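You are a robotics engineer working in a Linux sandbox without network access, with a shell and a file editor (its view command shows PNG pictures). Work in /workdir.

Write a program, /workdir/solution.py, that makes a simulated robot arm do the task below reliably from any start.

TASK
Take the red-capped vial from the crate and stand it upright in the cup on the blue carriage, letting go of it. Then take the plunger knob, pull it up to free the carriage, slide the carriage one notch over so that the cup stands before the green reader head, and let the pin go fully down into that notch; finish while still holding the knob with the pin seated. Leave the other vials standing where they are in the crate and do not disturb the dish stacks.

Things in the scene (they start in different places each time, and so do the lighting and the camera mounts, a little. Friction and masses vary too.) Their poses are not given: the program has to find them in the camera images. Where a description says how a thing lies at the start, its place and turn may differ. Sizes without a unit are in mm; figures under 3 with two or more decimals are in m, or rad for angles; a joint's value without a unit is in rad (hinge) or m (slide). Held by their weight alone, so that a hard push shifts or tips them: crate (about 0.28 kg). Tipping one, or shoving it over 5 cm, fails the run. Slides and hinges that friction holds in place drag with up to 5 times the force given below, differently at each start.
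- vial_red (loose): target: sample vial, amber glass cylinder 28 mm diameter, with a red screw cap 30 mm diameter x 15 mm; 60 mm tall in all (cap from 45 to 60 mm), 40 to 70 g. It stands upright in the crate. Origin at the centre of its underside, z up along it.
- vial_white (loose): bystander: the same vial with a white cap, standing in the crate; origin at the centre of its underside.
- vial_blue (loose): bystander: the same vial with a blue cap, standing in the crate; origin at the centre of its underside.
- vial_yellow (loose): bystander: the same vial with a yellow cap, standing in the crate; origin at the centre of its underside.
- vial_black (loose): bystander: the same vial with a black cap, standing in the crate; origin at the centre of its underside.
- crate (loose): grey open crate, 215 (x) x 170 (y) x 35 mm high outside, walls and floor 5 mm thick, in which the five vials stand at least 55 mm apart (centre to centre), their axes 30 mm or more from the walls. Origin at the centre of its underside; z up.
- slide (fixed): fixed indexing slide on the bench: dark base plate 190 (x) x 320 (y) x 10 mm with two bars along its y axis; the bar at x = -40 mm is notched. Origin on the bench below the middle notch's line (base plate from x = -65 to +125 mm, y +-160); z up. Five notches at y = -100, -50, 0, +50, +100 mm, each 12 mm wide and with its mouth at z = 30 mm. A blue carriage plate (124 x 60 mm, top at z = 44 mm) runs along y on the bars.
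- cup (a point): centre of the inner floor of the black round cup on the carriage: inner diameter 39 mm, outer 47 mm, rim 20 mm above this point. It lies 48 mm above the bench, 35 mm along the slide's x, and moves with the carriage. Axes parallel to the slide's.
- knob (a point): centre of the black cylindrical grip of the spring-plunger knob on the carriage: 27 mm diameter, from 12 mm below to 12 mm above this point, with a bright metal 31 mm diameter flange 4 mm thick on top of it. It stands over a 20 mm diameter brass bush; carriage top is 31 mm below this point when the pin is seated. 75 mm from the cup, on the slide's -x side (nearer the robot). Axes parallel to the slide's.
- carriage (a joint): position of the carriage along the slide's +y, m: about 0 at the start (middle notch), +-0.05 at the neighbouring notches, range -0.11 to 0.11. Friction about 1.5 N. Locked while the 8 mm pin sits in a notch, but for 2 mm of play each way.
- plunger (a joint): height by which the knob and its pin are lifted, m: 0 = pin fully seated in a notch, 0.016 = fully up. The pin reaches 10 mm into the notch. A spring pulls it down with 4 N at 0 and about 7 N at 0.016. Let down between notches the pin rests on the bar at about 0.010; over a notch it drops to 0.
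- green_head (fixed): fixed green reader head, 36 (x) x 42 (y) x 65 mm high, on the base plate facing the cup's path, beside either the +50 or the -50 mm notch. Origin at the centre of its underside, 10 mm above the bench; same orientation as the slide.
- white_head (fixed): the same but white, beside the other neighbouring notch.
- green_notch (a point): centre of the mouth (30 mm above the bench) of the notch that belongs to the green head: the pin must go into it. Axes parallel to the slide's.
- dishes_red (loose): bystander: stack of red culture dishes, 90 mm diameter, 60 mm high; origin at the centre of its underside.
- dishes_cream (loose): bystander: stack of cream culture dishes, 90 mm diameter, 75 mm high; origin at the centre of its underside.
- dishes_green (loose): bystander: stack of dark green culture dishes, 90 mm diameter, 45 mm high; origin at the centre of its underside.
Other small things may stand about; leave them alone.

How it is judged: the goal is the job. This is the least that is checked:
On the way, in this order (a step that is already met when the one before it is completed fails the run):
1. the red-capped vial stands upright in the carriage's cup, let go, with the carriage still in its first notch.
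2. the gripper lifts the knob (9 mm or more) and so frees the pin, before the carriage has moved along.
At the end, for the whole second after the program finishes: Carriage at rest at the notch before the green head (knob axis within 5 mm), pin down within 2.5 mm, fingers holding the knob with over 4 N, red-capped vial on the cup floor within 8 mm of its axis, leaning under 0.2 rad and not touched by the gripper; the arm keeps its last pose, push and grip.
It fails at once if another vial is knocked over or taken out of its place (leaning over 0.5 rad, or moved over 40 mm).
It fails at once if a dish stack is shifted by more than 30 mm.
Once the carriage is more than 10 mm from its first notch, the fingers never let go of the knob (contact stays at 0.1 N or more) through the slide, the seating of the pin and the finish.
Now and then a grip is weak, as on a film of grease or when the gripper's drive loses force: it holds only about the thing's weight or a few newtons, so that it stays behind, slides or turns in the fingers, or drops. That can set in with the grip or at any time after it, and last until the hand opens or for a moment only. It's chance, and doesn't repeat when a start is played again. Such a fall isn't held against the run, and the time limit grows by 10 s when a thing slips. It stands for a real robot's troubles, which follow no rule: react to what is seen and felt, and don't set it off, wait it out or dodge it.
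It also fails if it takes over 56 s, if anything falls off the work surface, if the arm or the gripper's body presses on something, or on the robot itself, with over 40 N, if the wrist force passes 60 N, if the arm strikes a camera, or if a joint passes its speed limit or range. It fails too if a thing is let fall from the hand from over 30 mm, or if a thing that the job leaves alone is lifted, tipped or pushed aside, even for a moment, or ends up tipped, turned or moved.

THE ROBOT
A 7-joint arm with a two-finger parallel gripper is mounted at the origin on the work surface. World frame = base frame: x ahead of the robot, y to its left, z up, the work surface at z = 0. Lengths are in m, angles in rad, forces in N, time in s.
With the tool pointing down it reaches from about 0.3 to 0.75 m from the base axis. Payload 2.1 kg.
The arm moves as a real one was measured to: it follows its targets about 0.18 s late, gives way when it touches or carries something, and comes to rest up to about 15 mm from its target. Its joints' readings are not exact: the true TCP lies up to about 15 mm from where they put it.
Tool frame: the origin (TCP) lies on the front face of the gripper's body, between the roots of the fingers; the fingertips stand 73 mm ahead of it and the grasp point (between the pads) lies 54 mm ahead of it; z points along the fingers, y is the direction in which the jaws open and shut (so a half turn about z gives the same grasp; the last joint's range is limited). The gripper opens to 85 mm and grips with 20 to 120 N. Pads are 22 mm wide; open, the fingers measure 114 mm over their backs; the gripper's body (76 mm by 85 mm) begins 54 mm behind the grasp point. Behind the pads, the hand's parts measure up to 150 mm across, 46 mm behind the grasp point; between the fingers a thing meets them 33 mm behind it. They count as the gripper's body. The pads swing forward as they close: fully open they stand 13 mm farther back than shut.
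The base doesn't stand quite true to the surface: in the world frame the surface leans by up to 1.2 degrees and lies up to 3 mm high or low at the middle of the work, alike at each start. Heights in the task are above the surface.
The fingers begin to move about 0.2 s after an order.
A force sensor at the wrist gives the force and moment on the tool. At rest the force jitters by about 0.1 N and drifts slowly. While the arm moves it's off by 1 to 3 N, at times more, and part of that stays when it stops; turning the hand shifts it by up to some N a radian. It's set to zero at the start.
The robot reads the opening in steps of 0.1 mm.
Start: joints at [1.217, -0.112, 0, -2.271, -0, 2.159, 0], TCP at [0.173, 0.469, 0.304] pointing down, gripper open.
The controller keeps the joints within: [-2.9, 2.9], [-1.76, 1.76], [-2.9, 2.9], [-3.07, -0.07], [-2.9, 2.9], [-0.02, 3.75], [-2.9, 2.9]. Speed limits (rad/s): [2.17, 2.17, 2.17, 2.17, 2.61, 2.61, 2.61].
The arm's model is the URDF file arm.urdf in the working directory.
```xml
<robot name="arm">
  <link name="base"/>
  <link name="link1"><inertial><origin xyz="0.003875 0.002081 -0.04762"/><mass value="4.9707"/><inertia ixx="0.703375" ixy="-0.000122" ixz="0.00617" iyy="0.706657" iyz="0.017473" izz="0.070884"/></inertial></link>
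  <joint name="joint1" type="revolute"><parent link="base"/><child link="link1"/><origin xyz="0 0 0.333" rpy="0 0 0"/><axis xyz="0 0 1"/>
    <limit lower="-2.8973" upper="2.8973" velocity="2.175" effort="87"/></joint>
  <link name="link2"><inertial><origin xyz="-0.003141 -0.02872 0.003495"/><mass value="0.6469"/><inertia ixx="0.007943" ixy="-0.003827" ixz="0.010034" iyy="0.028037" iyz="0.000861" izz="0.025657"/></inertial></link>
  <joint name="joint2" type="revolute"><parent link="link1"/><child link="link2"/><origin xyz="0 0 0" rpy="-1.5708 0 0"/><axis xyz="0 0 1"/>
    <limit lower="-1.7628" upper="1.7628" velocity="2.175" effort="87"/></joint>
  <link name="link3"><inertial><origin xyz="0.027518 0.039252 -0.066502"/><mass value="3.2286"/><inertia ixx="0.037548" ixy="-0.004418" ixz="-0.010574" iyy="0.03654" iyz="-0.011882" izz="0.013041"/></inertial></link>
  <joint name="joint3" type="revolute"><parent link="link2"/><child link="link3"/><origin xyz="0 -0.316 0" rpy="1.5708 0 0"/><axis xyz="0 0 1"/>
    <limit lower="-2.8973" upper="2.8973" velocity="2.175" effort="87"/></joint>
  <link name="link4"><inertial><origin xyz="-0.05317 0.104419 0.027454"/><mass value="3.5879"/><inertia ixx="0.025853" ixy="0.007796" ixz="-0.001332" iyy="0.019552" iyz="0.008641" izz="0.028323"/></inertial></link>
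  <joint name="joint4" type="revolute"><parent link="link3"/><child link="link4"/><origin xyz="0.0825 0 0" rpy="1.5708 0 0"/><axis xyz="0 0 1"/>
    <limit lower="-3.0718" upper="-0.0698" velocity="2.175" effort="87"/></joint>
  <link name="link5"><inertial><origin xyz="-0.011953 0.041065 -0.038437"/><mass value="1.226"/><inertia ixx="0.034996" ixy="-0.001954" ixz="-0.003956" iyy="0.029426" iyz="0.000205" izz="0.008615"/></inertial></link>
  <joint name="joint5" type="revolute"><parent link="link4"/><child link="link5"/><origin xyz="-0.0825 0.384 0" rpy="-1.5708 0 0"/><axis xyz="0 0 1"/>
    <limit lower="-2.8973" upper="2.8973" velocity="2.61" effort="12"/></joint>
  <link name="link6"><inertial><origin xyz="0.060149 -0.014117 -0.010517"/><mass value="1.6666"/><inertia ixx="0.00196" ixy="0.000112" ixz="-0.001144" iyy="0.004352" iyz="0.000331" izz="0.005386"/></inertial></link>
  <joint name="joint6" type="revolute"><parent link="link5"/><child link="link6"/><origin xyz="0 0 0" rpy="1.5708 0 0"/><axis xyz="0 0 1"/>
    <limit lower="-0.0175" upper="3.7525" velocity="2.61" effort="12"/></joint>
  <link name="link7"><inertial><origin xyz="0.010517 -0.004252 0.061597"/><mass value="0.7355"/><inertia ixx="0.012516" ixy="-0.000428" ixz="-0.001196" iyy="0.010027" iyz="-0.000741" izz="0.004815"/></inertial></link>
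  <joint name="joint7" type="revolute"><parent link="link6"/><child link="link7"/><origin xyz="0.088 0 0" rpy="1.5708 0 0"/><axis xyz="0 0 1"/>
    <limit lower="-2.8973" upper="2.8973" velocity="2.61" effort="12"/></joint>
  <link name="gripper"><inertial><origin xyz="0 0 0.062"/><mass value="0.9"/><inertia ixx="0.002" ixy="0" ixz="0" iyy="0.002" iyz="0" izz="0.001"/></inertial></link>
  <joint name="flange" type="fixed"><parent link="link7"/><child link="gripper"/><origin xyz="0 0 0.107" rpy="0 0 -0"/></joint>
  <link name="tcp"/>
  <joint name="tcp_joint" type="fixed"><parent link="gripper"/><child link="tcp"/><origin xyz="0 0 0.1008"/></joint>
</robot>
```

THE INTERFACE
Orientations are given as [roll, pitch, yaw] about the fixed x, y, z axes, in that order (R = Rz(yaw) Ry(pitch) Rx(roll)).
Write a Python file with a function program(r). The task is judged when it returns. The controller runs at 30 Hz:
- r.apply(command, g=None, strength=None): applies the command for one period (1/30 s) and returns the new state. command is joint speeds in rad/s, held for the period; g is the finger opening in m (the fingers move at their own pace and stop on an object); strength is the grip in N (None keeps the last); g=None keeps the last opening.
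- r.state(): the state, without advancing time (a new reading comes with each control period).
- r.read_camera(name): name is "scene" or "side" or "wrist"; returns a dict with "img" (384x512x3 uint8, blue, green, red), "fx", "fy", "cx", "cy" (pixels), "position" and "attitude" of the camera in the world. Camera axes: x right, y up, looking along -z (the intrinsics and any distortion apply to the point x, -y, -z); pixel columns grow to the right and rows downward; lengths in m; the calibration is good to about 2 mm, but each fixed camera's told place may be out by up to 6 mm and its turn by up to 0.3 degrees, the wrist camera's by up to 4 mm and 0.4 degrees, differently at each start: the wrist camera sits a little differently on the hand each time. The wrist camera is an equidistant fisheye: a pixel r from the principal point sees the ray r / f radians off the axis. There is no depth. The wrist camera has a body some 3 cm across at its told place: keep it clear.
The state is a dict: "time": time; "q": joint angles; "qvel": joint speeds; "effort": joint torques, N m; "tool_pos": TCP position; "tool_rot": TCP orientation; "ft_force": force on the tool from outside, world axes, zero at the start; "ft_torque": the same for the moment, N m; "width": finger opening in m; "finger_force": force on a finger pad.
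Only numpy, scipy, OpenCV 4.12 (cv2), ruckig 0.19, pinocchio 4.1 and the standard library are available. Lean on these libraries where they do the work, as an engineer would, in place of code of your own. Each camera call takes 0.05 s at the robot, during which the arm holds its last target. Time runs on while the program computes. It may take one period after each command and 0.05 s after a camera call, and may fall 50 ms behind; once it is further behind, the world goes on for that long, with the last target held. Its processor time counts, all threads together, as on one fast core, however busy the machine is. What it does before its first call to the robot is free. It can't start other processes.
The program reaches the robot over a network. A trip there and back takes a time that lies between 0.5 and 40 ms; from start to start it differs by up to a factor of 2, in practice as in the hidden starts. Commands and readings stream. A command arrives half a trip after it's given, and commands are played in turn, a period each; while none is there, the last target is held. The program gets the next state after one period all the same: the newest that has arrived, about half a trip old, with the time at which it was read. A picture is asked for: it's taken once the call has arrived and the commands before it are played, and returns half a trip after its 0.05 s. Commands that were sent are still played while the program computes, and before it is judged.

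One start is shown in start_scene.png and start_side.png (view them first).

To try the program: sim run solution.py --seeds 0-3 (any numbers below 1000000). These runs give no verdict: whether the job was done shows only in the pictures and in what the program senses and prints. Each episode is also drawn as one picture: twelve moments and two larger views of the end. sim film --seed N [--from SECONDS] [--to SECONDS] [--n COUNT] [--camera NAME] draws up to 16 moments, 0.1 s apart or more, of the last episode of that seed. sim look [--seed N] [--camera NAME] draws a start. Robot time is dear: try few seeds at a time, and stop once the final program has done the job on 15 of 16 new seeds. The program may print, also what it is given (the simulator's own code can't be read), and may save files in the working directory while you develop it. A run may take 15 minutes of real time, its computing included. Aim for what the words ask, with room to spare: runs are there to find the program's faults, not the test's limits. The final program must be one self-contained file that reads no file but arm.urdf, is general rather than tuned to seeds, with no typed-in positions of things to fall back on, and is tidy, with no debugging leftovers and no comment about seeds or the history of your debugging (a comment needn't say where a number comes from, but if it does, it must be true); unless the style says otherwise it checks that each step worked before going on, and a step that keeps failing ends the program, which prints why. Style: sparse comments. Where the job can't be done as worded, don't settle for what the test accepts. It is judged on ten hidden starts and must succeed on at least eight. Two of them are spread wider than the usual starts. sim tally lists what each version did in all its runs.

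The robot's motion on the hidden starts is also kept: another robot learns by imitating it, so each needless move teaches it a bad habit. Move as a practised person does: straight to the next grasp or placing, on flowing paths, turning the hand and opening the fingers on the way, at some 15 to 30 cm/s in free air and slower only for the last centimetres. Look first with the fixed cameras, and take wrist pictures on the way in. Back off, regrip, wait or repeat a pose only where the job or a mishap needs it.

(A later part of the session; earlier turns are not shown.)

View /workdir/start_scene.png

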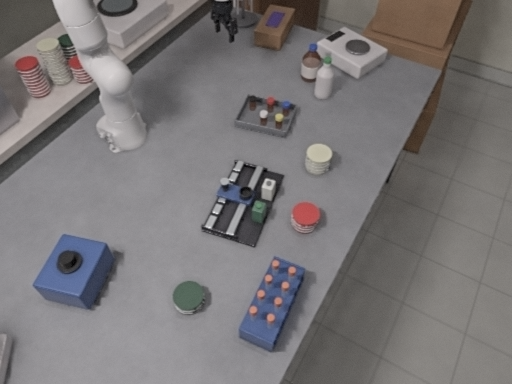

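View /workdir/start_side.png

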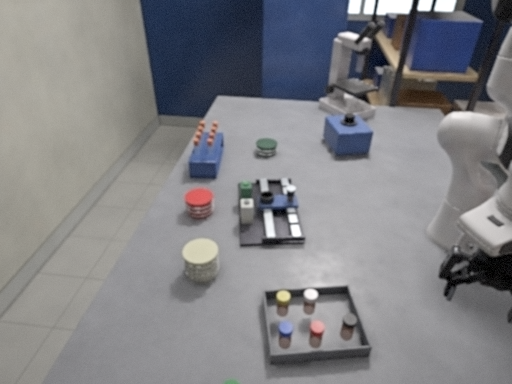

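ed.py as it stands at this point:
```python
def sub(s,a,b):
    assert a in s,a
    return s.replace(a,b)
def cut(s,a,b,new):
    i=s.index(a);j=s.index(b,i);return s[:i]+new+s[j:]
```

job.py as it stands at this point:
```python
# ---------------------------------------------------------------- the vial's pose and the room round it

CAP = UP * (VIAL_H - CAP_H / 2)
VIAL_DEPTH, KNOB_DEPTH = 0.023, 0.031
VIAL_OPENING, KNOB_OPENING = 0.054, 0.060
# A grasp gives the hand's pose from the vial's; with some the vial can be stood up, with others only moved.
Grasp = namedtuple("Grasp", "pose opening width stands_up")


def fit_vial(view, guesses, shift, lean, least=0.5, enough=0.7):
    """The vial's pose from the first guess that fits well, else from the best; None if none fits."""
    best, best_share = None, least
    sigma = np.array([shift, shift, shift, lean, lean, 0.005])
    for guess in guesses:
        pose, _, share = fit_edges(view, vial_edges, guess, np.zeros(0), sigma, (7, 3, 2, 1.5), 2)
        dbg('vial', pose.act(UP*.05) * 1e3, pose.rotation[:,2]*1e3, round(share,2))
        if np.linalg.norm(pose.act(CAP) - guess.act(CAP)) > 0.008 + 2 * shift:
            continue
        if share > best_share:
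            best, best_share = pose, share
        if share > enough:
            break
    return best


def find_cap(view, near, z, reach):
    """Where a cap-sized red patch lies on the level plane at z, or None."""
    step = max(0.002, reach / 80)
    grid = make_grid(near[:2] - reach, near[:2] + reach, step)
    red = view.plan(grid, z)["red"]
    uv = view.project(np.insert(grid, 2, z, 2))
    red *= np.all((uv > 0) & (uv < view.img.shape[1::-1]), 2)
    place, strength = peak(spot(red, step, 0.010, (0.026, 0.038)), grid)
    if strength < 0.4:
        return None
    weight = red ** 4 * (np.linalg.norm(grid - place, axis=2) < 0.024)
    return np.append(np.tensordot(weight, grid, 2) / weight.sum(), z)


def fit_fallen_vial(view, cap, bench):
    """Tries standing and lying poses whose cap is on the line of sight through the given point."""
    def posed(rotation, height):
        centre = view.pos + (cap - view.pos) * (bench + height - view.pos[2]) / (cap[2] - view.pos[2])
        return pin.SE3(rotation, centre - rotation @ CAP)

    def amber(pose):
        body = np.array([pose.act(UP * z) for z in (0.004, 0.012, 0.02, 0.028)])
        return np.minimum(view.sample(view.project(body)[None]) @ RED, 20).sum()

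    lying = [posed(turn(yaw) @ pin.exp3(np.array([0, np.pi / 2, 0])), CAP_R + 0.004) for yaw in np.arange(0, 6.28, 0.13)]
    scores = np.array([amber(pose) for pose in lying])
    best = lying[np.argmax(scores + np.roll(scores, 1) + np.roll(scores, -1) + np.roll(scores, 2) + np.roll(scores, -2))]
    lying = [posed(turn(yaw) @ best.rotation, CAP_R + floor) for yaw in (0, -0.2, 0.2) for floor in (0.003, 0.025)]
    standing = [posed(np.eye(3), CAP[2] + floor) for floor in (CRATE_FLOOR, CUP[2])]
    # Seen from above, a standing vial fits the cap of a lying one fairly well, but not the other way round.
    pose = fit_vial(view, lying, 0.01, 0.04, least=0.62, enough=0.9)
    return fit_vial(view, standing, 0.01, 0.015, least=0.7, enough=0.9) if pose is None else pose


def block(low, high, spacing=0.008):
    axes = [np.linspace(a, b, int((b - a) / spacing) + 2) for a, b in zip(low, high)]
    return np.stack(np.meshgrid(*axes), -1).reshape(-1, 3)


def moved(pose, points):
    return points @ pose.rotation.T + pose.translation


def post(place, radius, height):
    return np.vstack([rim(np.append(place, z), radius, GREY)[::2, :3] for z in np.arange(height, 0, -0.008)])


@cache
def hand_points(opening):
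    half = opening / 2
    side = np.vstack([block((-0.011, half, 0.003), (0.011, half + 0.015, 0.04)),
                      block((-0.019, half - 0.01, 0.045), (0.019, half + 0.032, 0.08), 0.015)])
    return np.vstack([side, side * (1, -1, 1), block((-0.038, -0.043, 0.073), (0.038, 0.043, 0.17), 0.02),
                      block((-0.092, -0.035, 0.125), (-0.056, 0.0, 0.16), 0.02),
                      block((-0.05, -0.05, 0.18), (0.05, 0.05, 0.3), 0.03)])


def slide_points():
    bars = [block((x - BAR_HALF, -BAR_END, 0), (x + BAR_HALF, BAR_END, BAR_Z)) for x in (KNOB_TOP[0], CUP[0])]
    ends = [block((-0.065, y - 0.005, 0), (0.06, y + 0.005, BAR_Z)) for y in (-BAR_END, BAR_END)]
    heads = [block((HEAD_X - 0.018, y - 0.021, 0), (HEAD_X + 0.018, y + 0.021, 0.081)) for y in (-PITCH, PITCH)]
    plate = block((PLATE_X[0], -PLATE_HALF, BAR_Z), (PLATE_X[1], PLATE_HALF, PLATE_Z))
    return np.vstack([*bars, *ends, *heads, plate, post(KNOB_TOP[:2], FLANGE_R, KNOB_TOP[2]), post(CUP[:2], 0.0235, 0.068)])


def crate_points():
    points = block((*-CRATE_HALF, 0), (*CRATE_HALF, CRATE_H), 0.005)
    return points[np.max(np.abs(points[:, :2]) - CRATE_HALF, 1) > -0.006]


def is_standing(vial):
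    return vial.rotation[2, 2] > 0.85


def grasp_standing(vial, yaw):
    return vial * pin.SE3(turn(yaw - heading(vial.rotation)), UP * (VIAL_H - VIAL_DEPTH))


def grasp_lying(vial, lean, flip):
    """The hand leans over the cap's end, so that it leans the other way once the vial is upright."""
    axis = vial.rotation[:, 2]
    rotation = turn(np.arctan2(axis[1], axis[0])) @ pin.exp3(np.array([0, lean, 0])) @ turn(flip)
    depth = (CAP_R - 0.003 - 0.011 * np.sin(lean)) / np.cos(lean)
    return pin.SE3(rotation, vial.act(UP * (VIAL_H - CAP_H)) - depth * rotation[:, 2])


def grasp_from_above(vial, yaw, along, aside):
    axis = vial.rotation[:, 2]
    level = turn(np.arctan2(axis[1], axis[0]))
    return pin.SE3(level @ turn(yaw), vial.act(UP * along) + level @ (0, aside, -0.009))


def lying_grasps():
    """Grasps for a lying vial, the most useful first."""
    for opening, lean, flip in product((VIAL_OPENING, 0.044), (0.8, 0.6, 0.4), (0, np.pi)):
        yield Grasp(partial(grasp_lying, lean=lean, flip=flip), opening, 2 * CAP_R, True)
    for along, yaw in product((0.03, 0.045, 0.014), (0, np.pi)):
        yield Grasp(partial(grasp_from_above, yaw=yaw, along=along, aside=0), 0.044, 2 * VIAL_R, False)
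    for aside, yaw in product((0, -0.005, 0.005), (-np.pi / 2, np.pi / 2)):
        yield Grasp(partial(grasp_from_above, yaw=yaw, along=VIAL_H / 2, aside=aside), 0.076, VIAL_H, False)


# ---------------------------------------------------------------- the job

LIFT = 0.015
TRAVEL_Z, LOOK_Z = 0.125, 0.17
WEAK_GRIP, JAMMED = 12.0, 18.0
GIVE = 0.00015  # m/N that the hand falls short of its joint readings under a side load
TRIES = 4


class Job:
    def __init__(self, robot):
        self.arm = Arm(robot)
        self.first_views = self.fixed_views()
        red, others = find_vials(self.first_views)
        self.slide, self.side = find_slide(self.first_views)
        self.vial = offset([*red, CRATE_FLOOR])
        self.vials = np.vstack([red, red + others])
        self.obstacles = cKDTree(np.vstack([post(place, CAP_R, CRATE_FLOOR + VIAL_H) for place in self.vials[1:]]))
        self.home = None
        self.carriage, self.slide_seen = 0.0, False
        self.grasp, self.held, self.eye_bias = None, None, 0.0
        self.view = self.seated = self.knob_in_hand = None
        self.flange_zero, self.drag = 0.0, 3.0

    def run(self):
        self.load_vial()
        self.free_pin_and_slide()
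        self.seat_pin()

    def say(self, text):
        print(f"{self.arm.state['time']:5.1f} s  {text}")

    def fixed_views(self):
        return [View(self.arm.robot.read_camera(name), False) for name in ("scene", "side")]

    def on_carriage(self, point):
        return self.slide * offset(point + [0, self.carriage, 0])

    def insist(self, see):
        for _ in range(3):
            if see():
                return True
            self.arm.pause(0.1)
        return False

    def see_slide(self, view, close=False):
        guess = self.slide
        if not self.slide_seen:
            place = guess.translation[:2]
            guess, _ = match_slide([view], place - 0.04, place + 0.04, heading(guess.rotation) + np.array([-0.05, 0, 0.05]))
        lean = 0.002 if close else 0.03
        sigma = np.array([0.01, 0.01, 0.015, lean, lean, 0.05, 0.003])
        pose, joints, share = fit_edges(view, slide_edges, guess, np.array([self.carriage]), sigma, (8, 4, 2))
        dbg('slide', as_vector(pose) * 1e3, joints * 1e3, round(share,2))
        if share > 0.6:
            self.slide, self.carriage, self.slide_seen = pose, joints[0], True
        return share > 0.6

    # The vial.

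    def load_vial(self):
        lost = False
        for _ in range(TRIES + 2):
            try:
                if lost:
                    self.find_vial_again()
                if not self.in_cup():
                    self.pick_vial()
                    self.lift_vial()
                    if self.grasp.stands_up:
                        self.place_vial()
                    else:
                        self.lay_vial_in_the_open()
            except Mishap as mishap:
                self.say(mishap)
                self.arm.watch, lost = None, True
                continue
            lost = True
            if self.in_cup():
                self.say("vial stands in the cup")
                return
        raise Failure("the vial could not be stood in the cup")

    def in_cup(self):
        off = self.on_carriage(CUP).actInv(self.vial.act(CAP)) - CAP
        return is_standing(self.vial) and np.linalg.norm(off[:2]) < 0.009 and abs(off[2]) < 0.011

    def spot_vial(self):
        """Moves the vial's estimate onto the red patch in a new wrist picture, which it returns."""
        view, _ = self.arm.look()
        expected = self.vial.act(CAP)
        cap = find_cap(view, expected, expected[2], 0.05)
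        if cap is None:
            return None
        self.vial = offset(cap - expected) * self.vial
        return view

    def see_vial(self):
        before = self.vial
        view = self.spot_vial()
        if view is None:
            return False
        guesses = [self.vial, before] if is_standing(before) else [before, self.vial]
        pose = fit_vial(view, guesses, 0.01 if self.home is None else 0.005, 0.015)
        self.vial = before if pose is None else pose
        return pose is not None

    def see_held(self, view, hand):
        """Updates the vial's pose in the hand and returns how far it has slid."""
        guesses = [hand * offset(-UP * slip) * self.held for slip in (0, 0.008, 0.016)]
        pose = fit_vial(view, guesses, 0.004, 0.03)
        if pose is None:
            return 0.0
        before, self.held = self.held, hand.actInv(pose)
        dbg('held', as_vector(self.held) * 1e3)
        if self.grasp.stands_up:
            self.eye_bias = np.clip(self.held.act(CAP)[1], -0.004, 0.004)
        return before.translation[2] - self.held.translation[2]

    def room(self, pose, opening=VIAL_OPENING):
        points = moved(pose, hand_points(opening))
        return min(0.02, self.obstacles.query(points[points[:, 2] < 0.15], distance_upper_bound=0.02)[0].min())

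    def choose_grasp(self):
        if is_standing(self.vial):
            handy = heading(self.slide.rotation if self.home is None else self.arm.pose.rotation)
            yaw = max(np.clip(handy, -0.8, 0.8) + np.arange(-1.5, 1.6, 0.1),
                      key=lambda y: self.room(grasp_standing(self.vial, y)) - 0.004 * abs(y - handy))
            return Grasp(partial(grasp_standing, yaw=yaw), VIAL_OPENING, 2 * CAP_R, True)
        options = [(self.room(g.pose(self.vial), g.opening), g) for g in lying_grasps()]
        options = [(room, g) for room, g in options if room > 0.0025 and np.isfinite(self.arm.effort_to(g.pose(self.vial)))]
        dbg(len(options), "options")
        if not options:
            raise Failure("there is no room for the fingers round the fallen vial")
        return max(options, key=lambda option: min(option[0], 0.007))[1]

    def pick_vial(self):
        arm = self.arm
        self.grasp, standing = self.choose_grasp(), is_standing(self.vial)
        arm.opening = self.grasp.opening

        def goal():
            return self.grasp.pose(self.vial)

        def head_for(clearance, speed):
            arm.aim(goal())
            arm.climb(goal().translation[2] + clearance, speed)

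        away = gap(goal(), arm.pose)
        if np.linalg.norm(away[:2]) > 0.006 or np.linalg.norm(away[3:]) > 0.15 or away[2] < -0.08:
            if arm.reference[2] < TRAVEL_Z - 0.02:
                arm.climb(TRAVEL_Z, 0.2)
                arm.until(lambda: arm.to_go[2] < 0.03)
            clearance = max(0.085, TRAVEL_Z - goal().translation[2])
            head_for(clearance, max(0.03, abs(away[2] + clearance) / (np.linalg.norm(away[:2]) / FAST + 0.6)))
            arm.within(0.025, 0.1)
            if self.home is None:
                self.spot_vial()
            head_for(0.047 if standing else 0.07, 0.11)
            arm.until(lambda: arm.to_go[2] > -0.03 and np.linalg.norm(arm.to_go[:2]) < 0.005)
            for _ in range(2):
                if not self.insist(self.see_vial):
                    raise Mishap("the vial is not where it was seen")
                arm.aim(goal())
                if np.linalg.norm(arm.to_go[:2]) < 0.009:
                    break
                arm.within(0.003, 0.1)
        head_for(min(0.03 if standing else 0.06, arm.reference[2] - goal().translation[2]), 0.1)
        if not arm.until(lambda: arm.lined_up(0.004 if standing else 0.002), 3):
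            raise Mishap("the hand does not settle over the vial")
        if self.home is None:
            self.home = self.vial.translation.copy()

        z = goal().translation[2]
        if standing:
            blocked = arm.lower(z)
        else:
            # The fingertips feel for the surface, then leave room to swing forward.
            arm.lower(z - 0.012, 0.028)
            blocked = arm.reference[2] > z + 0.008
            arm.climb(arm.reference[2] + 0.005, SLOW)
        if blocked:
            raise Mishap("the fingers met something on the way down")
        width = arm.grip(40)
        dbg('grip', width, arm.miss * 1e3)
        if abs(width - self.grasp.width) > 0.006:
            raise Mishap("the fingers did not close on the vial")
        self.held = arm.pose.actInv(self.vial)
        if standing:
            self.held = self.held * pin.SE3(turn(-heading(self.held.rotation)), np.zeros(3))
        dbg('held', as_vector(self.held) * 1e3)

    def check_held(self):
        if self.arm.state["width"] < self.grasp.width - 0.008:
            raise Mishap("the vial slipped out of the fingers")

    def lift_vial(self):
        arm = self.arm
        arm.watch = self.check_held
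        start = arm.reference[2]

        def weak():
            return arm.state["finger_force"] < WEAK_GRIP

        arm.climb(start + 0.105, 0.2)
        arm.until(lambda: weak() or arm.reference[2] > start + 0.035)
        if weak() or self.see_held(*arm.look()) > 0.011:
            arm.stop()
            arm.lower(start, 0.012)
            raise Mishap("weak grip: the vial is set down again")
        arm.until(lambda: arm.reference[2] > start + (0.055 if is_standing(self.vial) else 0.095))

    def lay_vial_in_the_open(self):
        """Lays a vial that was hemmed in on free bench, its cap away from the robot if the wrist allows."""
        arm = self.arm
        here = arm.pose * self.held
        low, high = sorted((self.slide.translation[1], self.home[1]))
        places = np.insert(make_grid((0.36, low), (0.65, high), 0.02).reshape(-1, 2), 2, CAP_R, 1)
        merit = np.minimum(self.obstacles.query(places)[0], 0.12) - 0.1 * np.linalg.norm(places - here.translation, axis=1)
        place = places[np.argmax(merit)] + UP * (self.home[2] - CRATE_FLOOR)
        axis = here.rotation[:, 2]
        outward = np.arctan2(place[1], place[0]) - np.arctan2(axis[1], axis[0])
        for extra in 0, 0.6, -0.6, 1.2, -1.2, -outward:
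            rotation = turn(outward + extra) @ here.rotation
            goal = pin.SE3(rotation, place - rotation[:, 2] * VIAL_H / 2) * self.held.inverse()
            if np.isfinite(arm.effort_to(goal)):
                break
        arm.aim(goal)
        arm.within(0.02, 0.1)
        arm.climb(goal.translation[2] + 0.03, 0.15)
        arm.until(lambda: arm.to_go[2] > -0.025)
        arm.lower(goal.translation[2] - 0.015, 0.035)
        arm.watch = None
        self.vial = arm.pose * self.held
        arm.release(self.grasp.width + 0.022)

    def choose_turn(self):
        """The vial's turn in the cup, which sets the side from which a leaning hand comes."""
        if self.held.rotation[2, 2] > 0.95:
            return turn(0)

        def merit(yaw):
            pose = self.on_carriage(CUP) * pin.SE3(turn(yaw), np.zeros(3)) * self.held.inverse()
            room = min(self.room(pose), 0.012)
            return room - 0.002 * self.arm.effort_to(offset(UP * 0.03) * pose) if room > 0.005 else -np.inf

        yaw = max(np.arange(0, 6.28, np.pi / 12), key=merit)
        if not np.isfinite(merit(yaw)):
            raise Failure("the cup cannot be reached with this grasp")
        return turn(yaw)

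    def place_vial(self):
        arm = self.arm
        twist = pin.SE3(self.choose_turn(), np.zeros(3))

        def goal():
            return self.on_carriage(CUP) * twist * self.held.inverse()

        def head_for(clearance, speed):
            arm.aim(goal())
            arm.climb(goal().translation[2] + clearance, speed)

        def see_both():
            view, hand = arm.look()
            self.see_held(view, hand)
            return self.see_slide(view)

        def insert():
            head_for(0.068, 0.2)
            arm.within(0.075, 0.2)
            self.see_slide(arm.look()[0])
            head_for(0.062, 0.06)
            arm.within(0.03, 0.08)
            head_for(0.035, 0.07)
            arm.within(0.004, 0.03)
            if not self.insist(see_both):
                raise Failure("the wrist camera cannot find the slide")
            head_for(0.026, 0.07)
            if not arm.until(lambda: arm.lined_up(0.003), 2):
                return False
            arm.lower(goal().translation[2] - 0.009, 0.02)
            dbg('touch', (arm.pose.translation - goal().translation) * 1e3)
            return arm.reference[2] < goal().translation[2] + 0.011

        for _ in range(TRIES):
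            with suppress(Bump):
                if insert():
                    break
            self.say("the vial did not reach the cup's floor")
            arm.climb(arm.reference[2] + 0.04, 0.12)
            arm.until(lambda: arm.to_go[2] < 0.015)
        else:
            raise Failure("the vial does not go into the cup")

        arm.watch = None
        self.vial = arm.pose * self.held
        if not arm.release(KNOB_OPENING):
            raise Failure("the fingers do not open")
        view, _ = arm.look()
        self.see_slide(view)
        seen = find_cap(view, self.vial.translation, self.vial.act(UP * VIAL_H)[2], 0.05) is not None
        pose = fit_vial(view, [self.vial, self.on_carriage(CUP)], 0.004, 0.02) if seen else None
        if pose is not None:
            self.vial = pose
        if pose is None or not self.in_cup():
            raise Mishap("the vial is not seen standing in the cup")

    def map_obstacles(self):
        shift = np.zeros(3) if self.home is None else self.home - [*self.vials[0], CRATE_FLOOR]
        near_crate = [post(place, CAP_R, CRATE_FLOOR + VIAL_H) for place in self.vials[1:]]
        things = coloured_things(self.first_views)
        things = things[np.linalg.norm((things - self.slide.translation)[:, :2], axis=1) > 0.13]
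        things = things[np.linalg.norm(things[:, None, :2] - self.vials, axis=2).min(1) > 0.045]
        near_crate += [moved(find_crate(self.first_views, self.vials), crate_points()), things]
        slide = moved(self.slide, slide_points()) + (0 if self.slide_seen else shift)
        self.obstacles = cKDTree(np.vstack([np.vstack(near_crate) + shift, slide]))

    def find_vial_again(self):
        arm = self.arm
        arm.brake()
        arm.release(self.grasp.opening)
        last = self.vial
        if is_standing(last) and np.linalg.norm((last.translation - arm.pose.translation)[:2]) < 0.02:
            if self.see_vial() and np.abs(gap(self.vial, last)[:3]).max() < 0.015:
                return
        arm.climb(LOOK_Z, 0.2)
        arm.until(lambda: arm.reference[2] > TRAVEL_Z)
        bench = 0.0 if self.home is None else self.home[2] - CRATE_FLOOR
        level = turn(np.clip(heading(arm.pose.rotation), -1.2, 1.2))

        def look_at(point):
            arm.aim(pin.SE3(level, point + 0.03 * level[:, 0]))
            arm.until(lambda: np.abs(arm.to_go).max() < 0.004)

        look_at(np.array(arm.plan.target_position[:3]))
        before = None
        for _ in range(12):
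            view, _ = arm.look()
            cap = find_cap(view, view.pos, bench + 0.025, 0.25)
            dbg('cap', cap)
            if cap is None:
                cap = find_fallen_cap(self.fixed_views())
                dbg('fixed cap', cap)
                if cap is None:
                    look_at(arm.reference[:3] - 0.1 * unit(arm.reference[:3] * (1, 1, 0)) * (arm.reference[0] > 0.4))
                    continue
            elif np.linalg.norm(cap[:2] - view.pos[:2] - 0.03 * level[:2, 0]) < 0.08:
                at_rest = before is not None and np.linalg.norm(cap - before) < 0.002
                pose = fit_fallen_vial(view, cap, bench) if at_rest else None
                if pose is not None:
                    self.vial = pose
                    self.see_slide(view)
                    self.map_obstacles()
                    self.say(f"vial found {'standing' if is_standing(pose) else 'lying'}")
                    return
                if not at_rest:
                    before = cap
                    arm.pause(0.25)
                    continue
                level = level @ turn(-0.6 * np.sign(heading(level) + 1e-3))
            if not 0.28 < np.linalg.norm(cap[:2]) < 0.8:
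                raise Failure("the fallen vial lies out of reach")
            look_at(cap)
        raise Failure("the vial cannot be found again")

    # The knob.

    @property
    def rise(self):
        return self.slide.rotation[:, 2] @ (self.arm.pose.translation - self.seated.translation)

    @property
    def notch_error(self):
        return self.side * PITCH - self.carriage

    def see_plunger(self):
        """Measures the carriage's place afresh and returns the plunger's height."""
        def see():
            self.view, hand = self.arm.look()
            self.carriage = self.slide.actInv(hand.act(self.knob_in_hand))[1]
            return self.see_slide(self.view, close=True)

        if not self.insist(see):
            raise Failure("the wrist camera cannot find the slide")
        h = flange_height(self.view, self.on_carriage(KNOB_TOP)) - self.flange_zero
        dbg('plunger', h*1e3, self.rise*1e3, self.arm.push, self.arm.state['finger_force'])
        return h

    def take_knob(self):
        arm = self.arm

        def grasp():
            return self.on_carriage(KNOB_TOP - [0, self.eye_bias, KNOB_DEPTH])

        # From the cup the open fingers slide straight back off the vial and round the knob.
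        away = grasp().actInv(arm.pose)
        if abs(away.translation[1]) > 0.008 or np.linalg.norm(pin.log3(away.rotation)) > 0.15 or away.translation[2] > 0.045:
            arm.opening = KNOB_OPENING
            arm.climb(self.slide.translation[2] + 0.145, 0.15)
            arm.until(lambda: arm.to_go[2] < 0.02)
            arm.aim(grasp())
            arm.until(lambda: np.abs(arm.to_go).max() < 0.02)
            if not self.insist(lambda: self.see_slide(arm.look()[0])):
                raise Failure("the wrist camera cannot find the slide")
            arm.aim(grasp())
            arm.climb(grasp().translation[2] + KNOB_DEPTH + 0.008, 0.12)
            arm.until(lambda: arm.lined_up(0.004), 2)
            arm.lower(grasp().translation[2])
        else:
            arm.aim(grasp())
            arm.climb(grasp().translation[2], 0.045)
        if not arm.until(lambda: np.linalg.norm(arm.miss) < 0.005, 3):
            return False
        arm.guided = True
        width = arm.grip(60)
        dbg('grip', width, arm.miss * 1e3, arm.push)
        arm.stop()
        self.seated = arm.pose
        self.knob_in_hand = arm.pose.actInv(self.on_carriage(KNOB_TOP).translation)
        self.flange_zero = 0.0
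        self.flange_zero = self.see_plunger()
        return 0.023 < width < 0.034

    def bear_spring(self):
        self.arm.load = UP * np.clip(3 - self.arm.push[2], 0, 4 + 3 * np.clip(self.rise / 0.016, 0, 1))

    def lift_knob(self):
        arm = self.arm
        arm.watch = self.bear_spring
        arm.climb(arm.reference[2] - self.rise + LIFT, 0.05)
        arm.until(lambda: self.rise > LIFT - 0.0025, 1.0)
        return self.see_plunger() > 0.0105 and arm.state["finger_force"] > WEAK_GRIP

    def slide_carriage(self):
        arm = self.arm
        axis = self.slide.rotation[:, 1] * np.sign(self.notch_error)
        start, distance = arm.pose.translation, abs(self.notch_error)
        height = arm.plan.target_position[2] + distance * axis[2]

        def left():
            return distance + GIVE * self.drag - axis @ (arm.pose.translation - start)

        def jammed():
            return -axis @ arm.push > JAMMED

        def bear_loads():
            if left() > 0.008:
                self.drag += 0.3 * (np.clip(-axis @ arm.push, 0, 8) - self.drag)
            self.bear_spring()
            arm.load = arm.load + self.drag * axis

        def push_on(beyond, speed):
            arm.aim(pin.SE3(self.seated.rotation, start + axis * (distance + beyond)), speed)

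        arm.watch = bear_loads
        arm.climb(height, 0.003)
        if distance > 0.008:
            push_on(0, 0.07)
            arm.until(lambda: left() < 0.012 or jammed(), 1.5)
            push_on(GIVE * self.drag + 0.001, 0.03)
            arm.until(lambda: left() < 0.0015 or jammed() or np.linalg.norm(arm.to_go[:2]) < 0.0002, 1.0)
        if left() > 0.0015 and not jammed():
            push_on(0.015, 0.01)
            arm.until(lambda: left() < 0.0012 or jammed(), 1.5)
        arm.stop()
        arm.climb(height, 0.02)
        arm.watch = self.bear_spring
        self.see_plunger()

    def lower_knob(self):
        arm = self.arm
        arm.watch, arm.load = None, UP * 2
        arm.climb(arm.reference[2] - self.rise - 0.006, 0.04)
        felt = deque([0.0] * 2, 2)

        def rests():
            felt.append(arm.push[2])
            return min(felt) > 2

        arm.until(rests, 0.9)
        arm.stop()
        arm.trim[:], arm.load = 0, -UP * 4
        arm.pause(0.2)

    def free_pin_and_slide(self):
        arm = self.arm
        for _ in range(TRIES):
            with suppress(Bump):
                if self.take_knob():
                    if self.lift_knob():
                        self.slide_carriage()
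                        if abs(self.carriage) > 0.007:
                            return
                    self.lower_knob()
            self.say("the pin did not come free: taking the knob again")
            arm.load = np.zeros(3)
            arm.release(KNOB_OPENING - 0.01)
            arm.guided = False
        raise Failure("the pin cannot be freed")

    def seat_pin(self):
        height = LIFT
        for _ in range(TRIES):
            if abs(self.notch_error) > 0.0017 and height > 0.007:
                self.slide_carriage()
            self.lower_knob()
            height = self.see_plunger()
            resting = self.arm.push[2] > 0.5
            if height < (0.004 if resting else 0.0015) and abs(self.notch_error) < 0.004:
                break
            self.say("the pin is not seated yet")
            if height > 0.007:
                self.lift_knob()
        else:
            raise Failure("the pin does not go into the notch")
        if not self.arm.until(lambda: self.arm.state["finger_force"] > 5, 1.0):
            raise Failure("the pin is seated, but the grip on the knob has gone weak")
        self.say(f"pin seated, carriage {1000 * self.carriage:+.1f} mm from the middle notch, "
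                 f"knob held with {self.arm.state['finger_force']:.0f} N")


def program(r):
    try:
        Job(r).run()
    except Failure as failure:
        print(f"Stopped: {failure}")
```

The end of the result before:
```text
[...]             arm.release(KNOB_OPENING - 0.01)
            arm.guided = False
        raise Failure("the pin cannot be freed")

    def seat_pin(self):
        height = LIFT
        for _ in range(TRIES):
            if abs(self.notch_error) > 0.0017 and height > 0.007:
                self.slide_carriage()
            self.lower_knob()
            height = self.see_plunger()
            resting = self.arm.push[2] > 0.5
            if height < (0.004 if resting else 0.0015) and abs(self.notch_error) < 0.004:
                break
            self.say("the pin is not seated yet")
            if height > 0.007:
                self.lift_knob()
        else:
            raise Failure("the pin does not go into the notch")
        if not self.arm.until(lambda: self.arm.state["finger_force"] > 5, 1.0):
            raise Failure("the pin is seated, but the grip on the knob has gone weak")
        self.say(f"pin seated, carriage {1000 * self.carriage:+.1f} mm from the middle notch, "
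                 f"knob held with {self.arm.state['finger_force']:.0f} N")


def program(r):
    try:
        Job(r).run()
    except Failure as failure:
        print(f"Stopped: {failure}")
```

```bash
cd /workdir; cat > e.py <<'EOF'
from ed import *
s=open('job.py').read()
s=sub(s,'''    def see_slide(self, view, close=False):
        guess = self.slide
        if not self.slide_seen:
            place = guess.translation[:2]
            guess, _ = match_slide([view], place - 0.04, place + 0.04, heading(guess.rotation) + np.array([-0.05, 0, 0.05]))
        lean = 0.002 if close else 0.03
        sigma = np.array([0.01, 0.01, 0.015, lean, lean, 0.05, 0.003])
        pose, joints, share = fit_edges(view, slide_edges, guess, np.array([self.carriage]), sigma, (8, 4, 2))
        dbg('slide', as_vector(pose) * 1e3, joints * 1e3, round(share,2))
        if share > 0.6:
            self.slide, self.carriage, self.slide_seen = pose, joints[0], True
        return share > 0.6
''','''    def see_slide(self, view, close=False):
        guess = self.slide
        if not self.slide_seen:
            place = guess.translation[:2]
            guess, _ = match_slide([view], place - 0.04, place + 0.04, heading(guess.rotation) + np.array([-0.05, 0, 0.05]))
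        lean = 0.002 if close else 0.03
        sigma, reaches, least = [0.01, 0.01, 0.015, lean, lean, 0.05, 0.003], (8, 4, 2), 0.6
        if self.slide_seen and self.arm.pose.rotation[2, 2] < 0.95:
            # From the side, the slide hides many of its own edges.
            sigma, reaches, least = [0.006, 0.006, 0.006, 0.015, 0.015, 0.02, 0.0005], (12, 8, 4, 2), 0.45
        pose, joints, share = fit_edges(view, slide_edges, guess, np.array([self.carriage]), np.array(sigma), reaches)
        dbg('slide', as_vector(pose) * 1e3, joints * 1e3, round(share,2))
        if share > least:
            self.slide, self.carriage, self.slide_seen = pose, joints[0], True
        return share > least
''')
open('job.py','w').write(s)
EOF
python e.py; . ./mk.sh; mk 35 60; sim run dev.py --seeds 3,14 2>&1 | tail -80
```

```text
seed 3: ran (14.64 s, 0.07 s of it while the program computed)
  peaks (forces smoothed over 0.04 s; joint_speed as a share of its limit): {'wrist_N': 12.02, 'joint_speed': 0.25}
  printed:
       2.38 vial [528.3 322.   51.8] [ -9.6  19.5 999.8] 0.95
       3.81 grip 0.028560000000000002 [-1.2  0.6 -1.6]
       3.81 held [ -1.3   0.7 -38.5   0.6   2.    0. ]
       4.28 vial [525.5 324.9  84.9] [-12.8  17.7 999.8] 0.89
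       4.28 held [ -3.1   1.8 -36.4  -1.5  -1.8  -0. ]
       6.52 slide [ 426.1 -230.9    7.9  -31.6    4.4   65.7] [-0.7] 0.88
       6.92 vial [ 461.2 -212.1  164.7] [  8.   17.2 999.8] 0.9
       6.92 held [ -3.2   2.2 -36.6   5.9  -1.2  -0. ]
       6.92 slide [ 423.5 -231.6    6.9  -36.2    7.5   65.8] [-1.2] 0.96
       8.35 touch [-0.1  0.1 -2.6]
       8.75 slide [ 423.4 -229.7    6.9  -33.7    7.6   68.5] [-1.2] 0.95
       8.75 vial [ 459.  -227.6  103.4] [ 12.9  39.3 999.1] 0.88
      8.8 s  vial stands in the cup
       10.22 grip 0.02835 [-1.1 -2.1  0. ] [ 3.5  1.3 -3.2]
       10.26 slide [ 423.4 -226.9    6.5  -31.3    7.6   68.4] [-2.5] 1.0
       10.26 plunger -1.999999999999995 -0.0001113691155366031 [ 3.3  0.8 -3.5] 59.43144142627716
       10.89 slide [ 423.6 -227.2    6.6  -29.3    7.4   69.3] [-2.2] 1.0
       10.89 plunger 12.50000000000001 12.80715229172526 [ 0.7 -2.1 -7.4] 59.474456906318665
       12.36 slide [ 422.  -228.2    6.1  -27.5    7.2   68.9] [-49.3] 1.0
       12.36 plunger 15.000000000000014 14.68213708001523 [ 0.1  7.1 -7.7] 59.624378085136414
       13.26 slide [ 421.8 -227.3    5.8  -26.     7.1   69.9] [-49.4] 1.0
       13.26 plunger 0.5000000000000004 -0.6974710258566713 [-3.2  1.5  8.1] 60.58308184146881
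     13.3 s  pin seated, carriage -49.4 mm from the middle notch, knob held with 61 N
    log 6038
seed 14: ran (15.3 s, 0.1 s of it while the program computed)
  peaks (forces smoothed over 0.04 s; joint_speed as a share of its limit): {'wrist_N': 19.38, 'joint_speed': 0.31}
  printed:
       2.99 vial [655.6 181.2  54.5] [-11.5  28.1 999.5] 0.94
       4.39 grip 0.028560000000000002 [-0.7  1.2 -1.4]
       4.39 held [ -0.4   1.4 -38.3   1.6   0.4  -0. ]
      4.8 s  weak grip: the vial is set down again
       5.19 vial [656.4 183.1  56.4] [-14.1  24.3 999.6] 0.94
       5.72 grip 0.028560000000000002 [-0.7  1.4  1.2]
       5.72 held [ -0.5   1.5 -35.8   2.6   1.3  -0. ]
       6.19 vial [656.4 187.1  88.3] [-10.1  28.4 999.5] 0.89
       6.19 held [  0.    2.3 -36.1  -7.1   7.2  -0. ]
       7.62 slide [ 498.9 -150.1    5.5  -32.    38.9  230.4] [-0.1] 0.84
       8.06 vial [ 536.2 -125.1  160.1] [ 33.4  33.4 998.9] 0.81
       8.06 held [  0.1   2.4 -36.8  -7.6  11.4  -0.1]
       8.06 slide [ 496.8 -149.9    4.3  -34.    38.4  231.4] [-0.4] 0.92
       9.39 touch [ 0.1 -0.2 -0.5]
       9.79 slide [ 497.4 -148.     5.4  -30.2   11.2  233. ] [-0.1] 0.83
       9.79 vial [ 532.  -139.5  102.1] [ 25.7  41.8 998.8] 0.82
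      9.8 s  vial stands in the cup
       11.22 grip 0.02835 [-0.8 -1.7  0.6] [ 1.6  0.6 -2. ]
       11.26 slide [ 497.6 -145.     4.4  -29.8   11.2  234.4] [-1.9] 0.91
       11.26 plunger -1.999999999999995 -0.006016115725384694 [ 1.7  0.5 -2.2] 59.40416693687439
       11.93 slide [ 497.8 -145.2    4.5  -29.5   11.   234. ] [-2.] 0.89
       11.93 plunger 12.50000000000001 12.582395847119546 [ 0.7 -2.2 -7.4] 59.472291469573975
       13.03 slide [ 499.2 -144.5    5.2  -30.7   10.9  232.2] [48.9] 0.91
       13.03 plunger 13.00000000000001 14.191732895657902 [ 1.6 -1.7 -7.4] 59.520825147628784
       13.93 slide [ 499.1 -144.     5.1  -31.2   10.9  233.8] [49.1] 0.91
       13.93 plunger 0.0 0.5421299643021836 [-3.6 -0.7  8.9] 60.37516951560974
     13.9 s  pin seated, carriage +49.1 mm from the middle notch, knob held with 60 N
    log 8242
seed 3 drawn, picture: /workdir/pics/film_42_3.png
seed 14 drawn, picture: /workdir/pics/film_42_14.png
2 run
```

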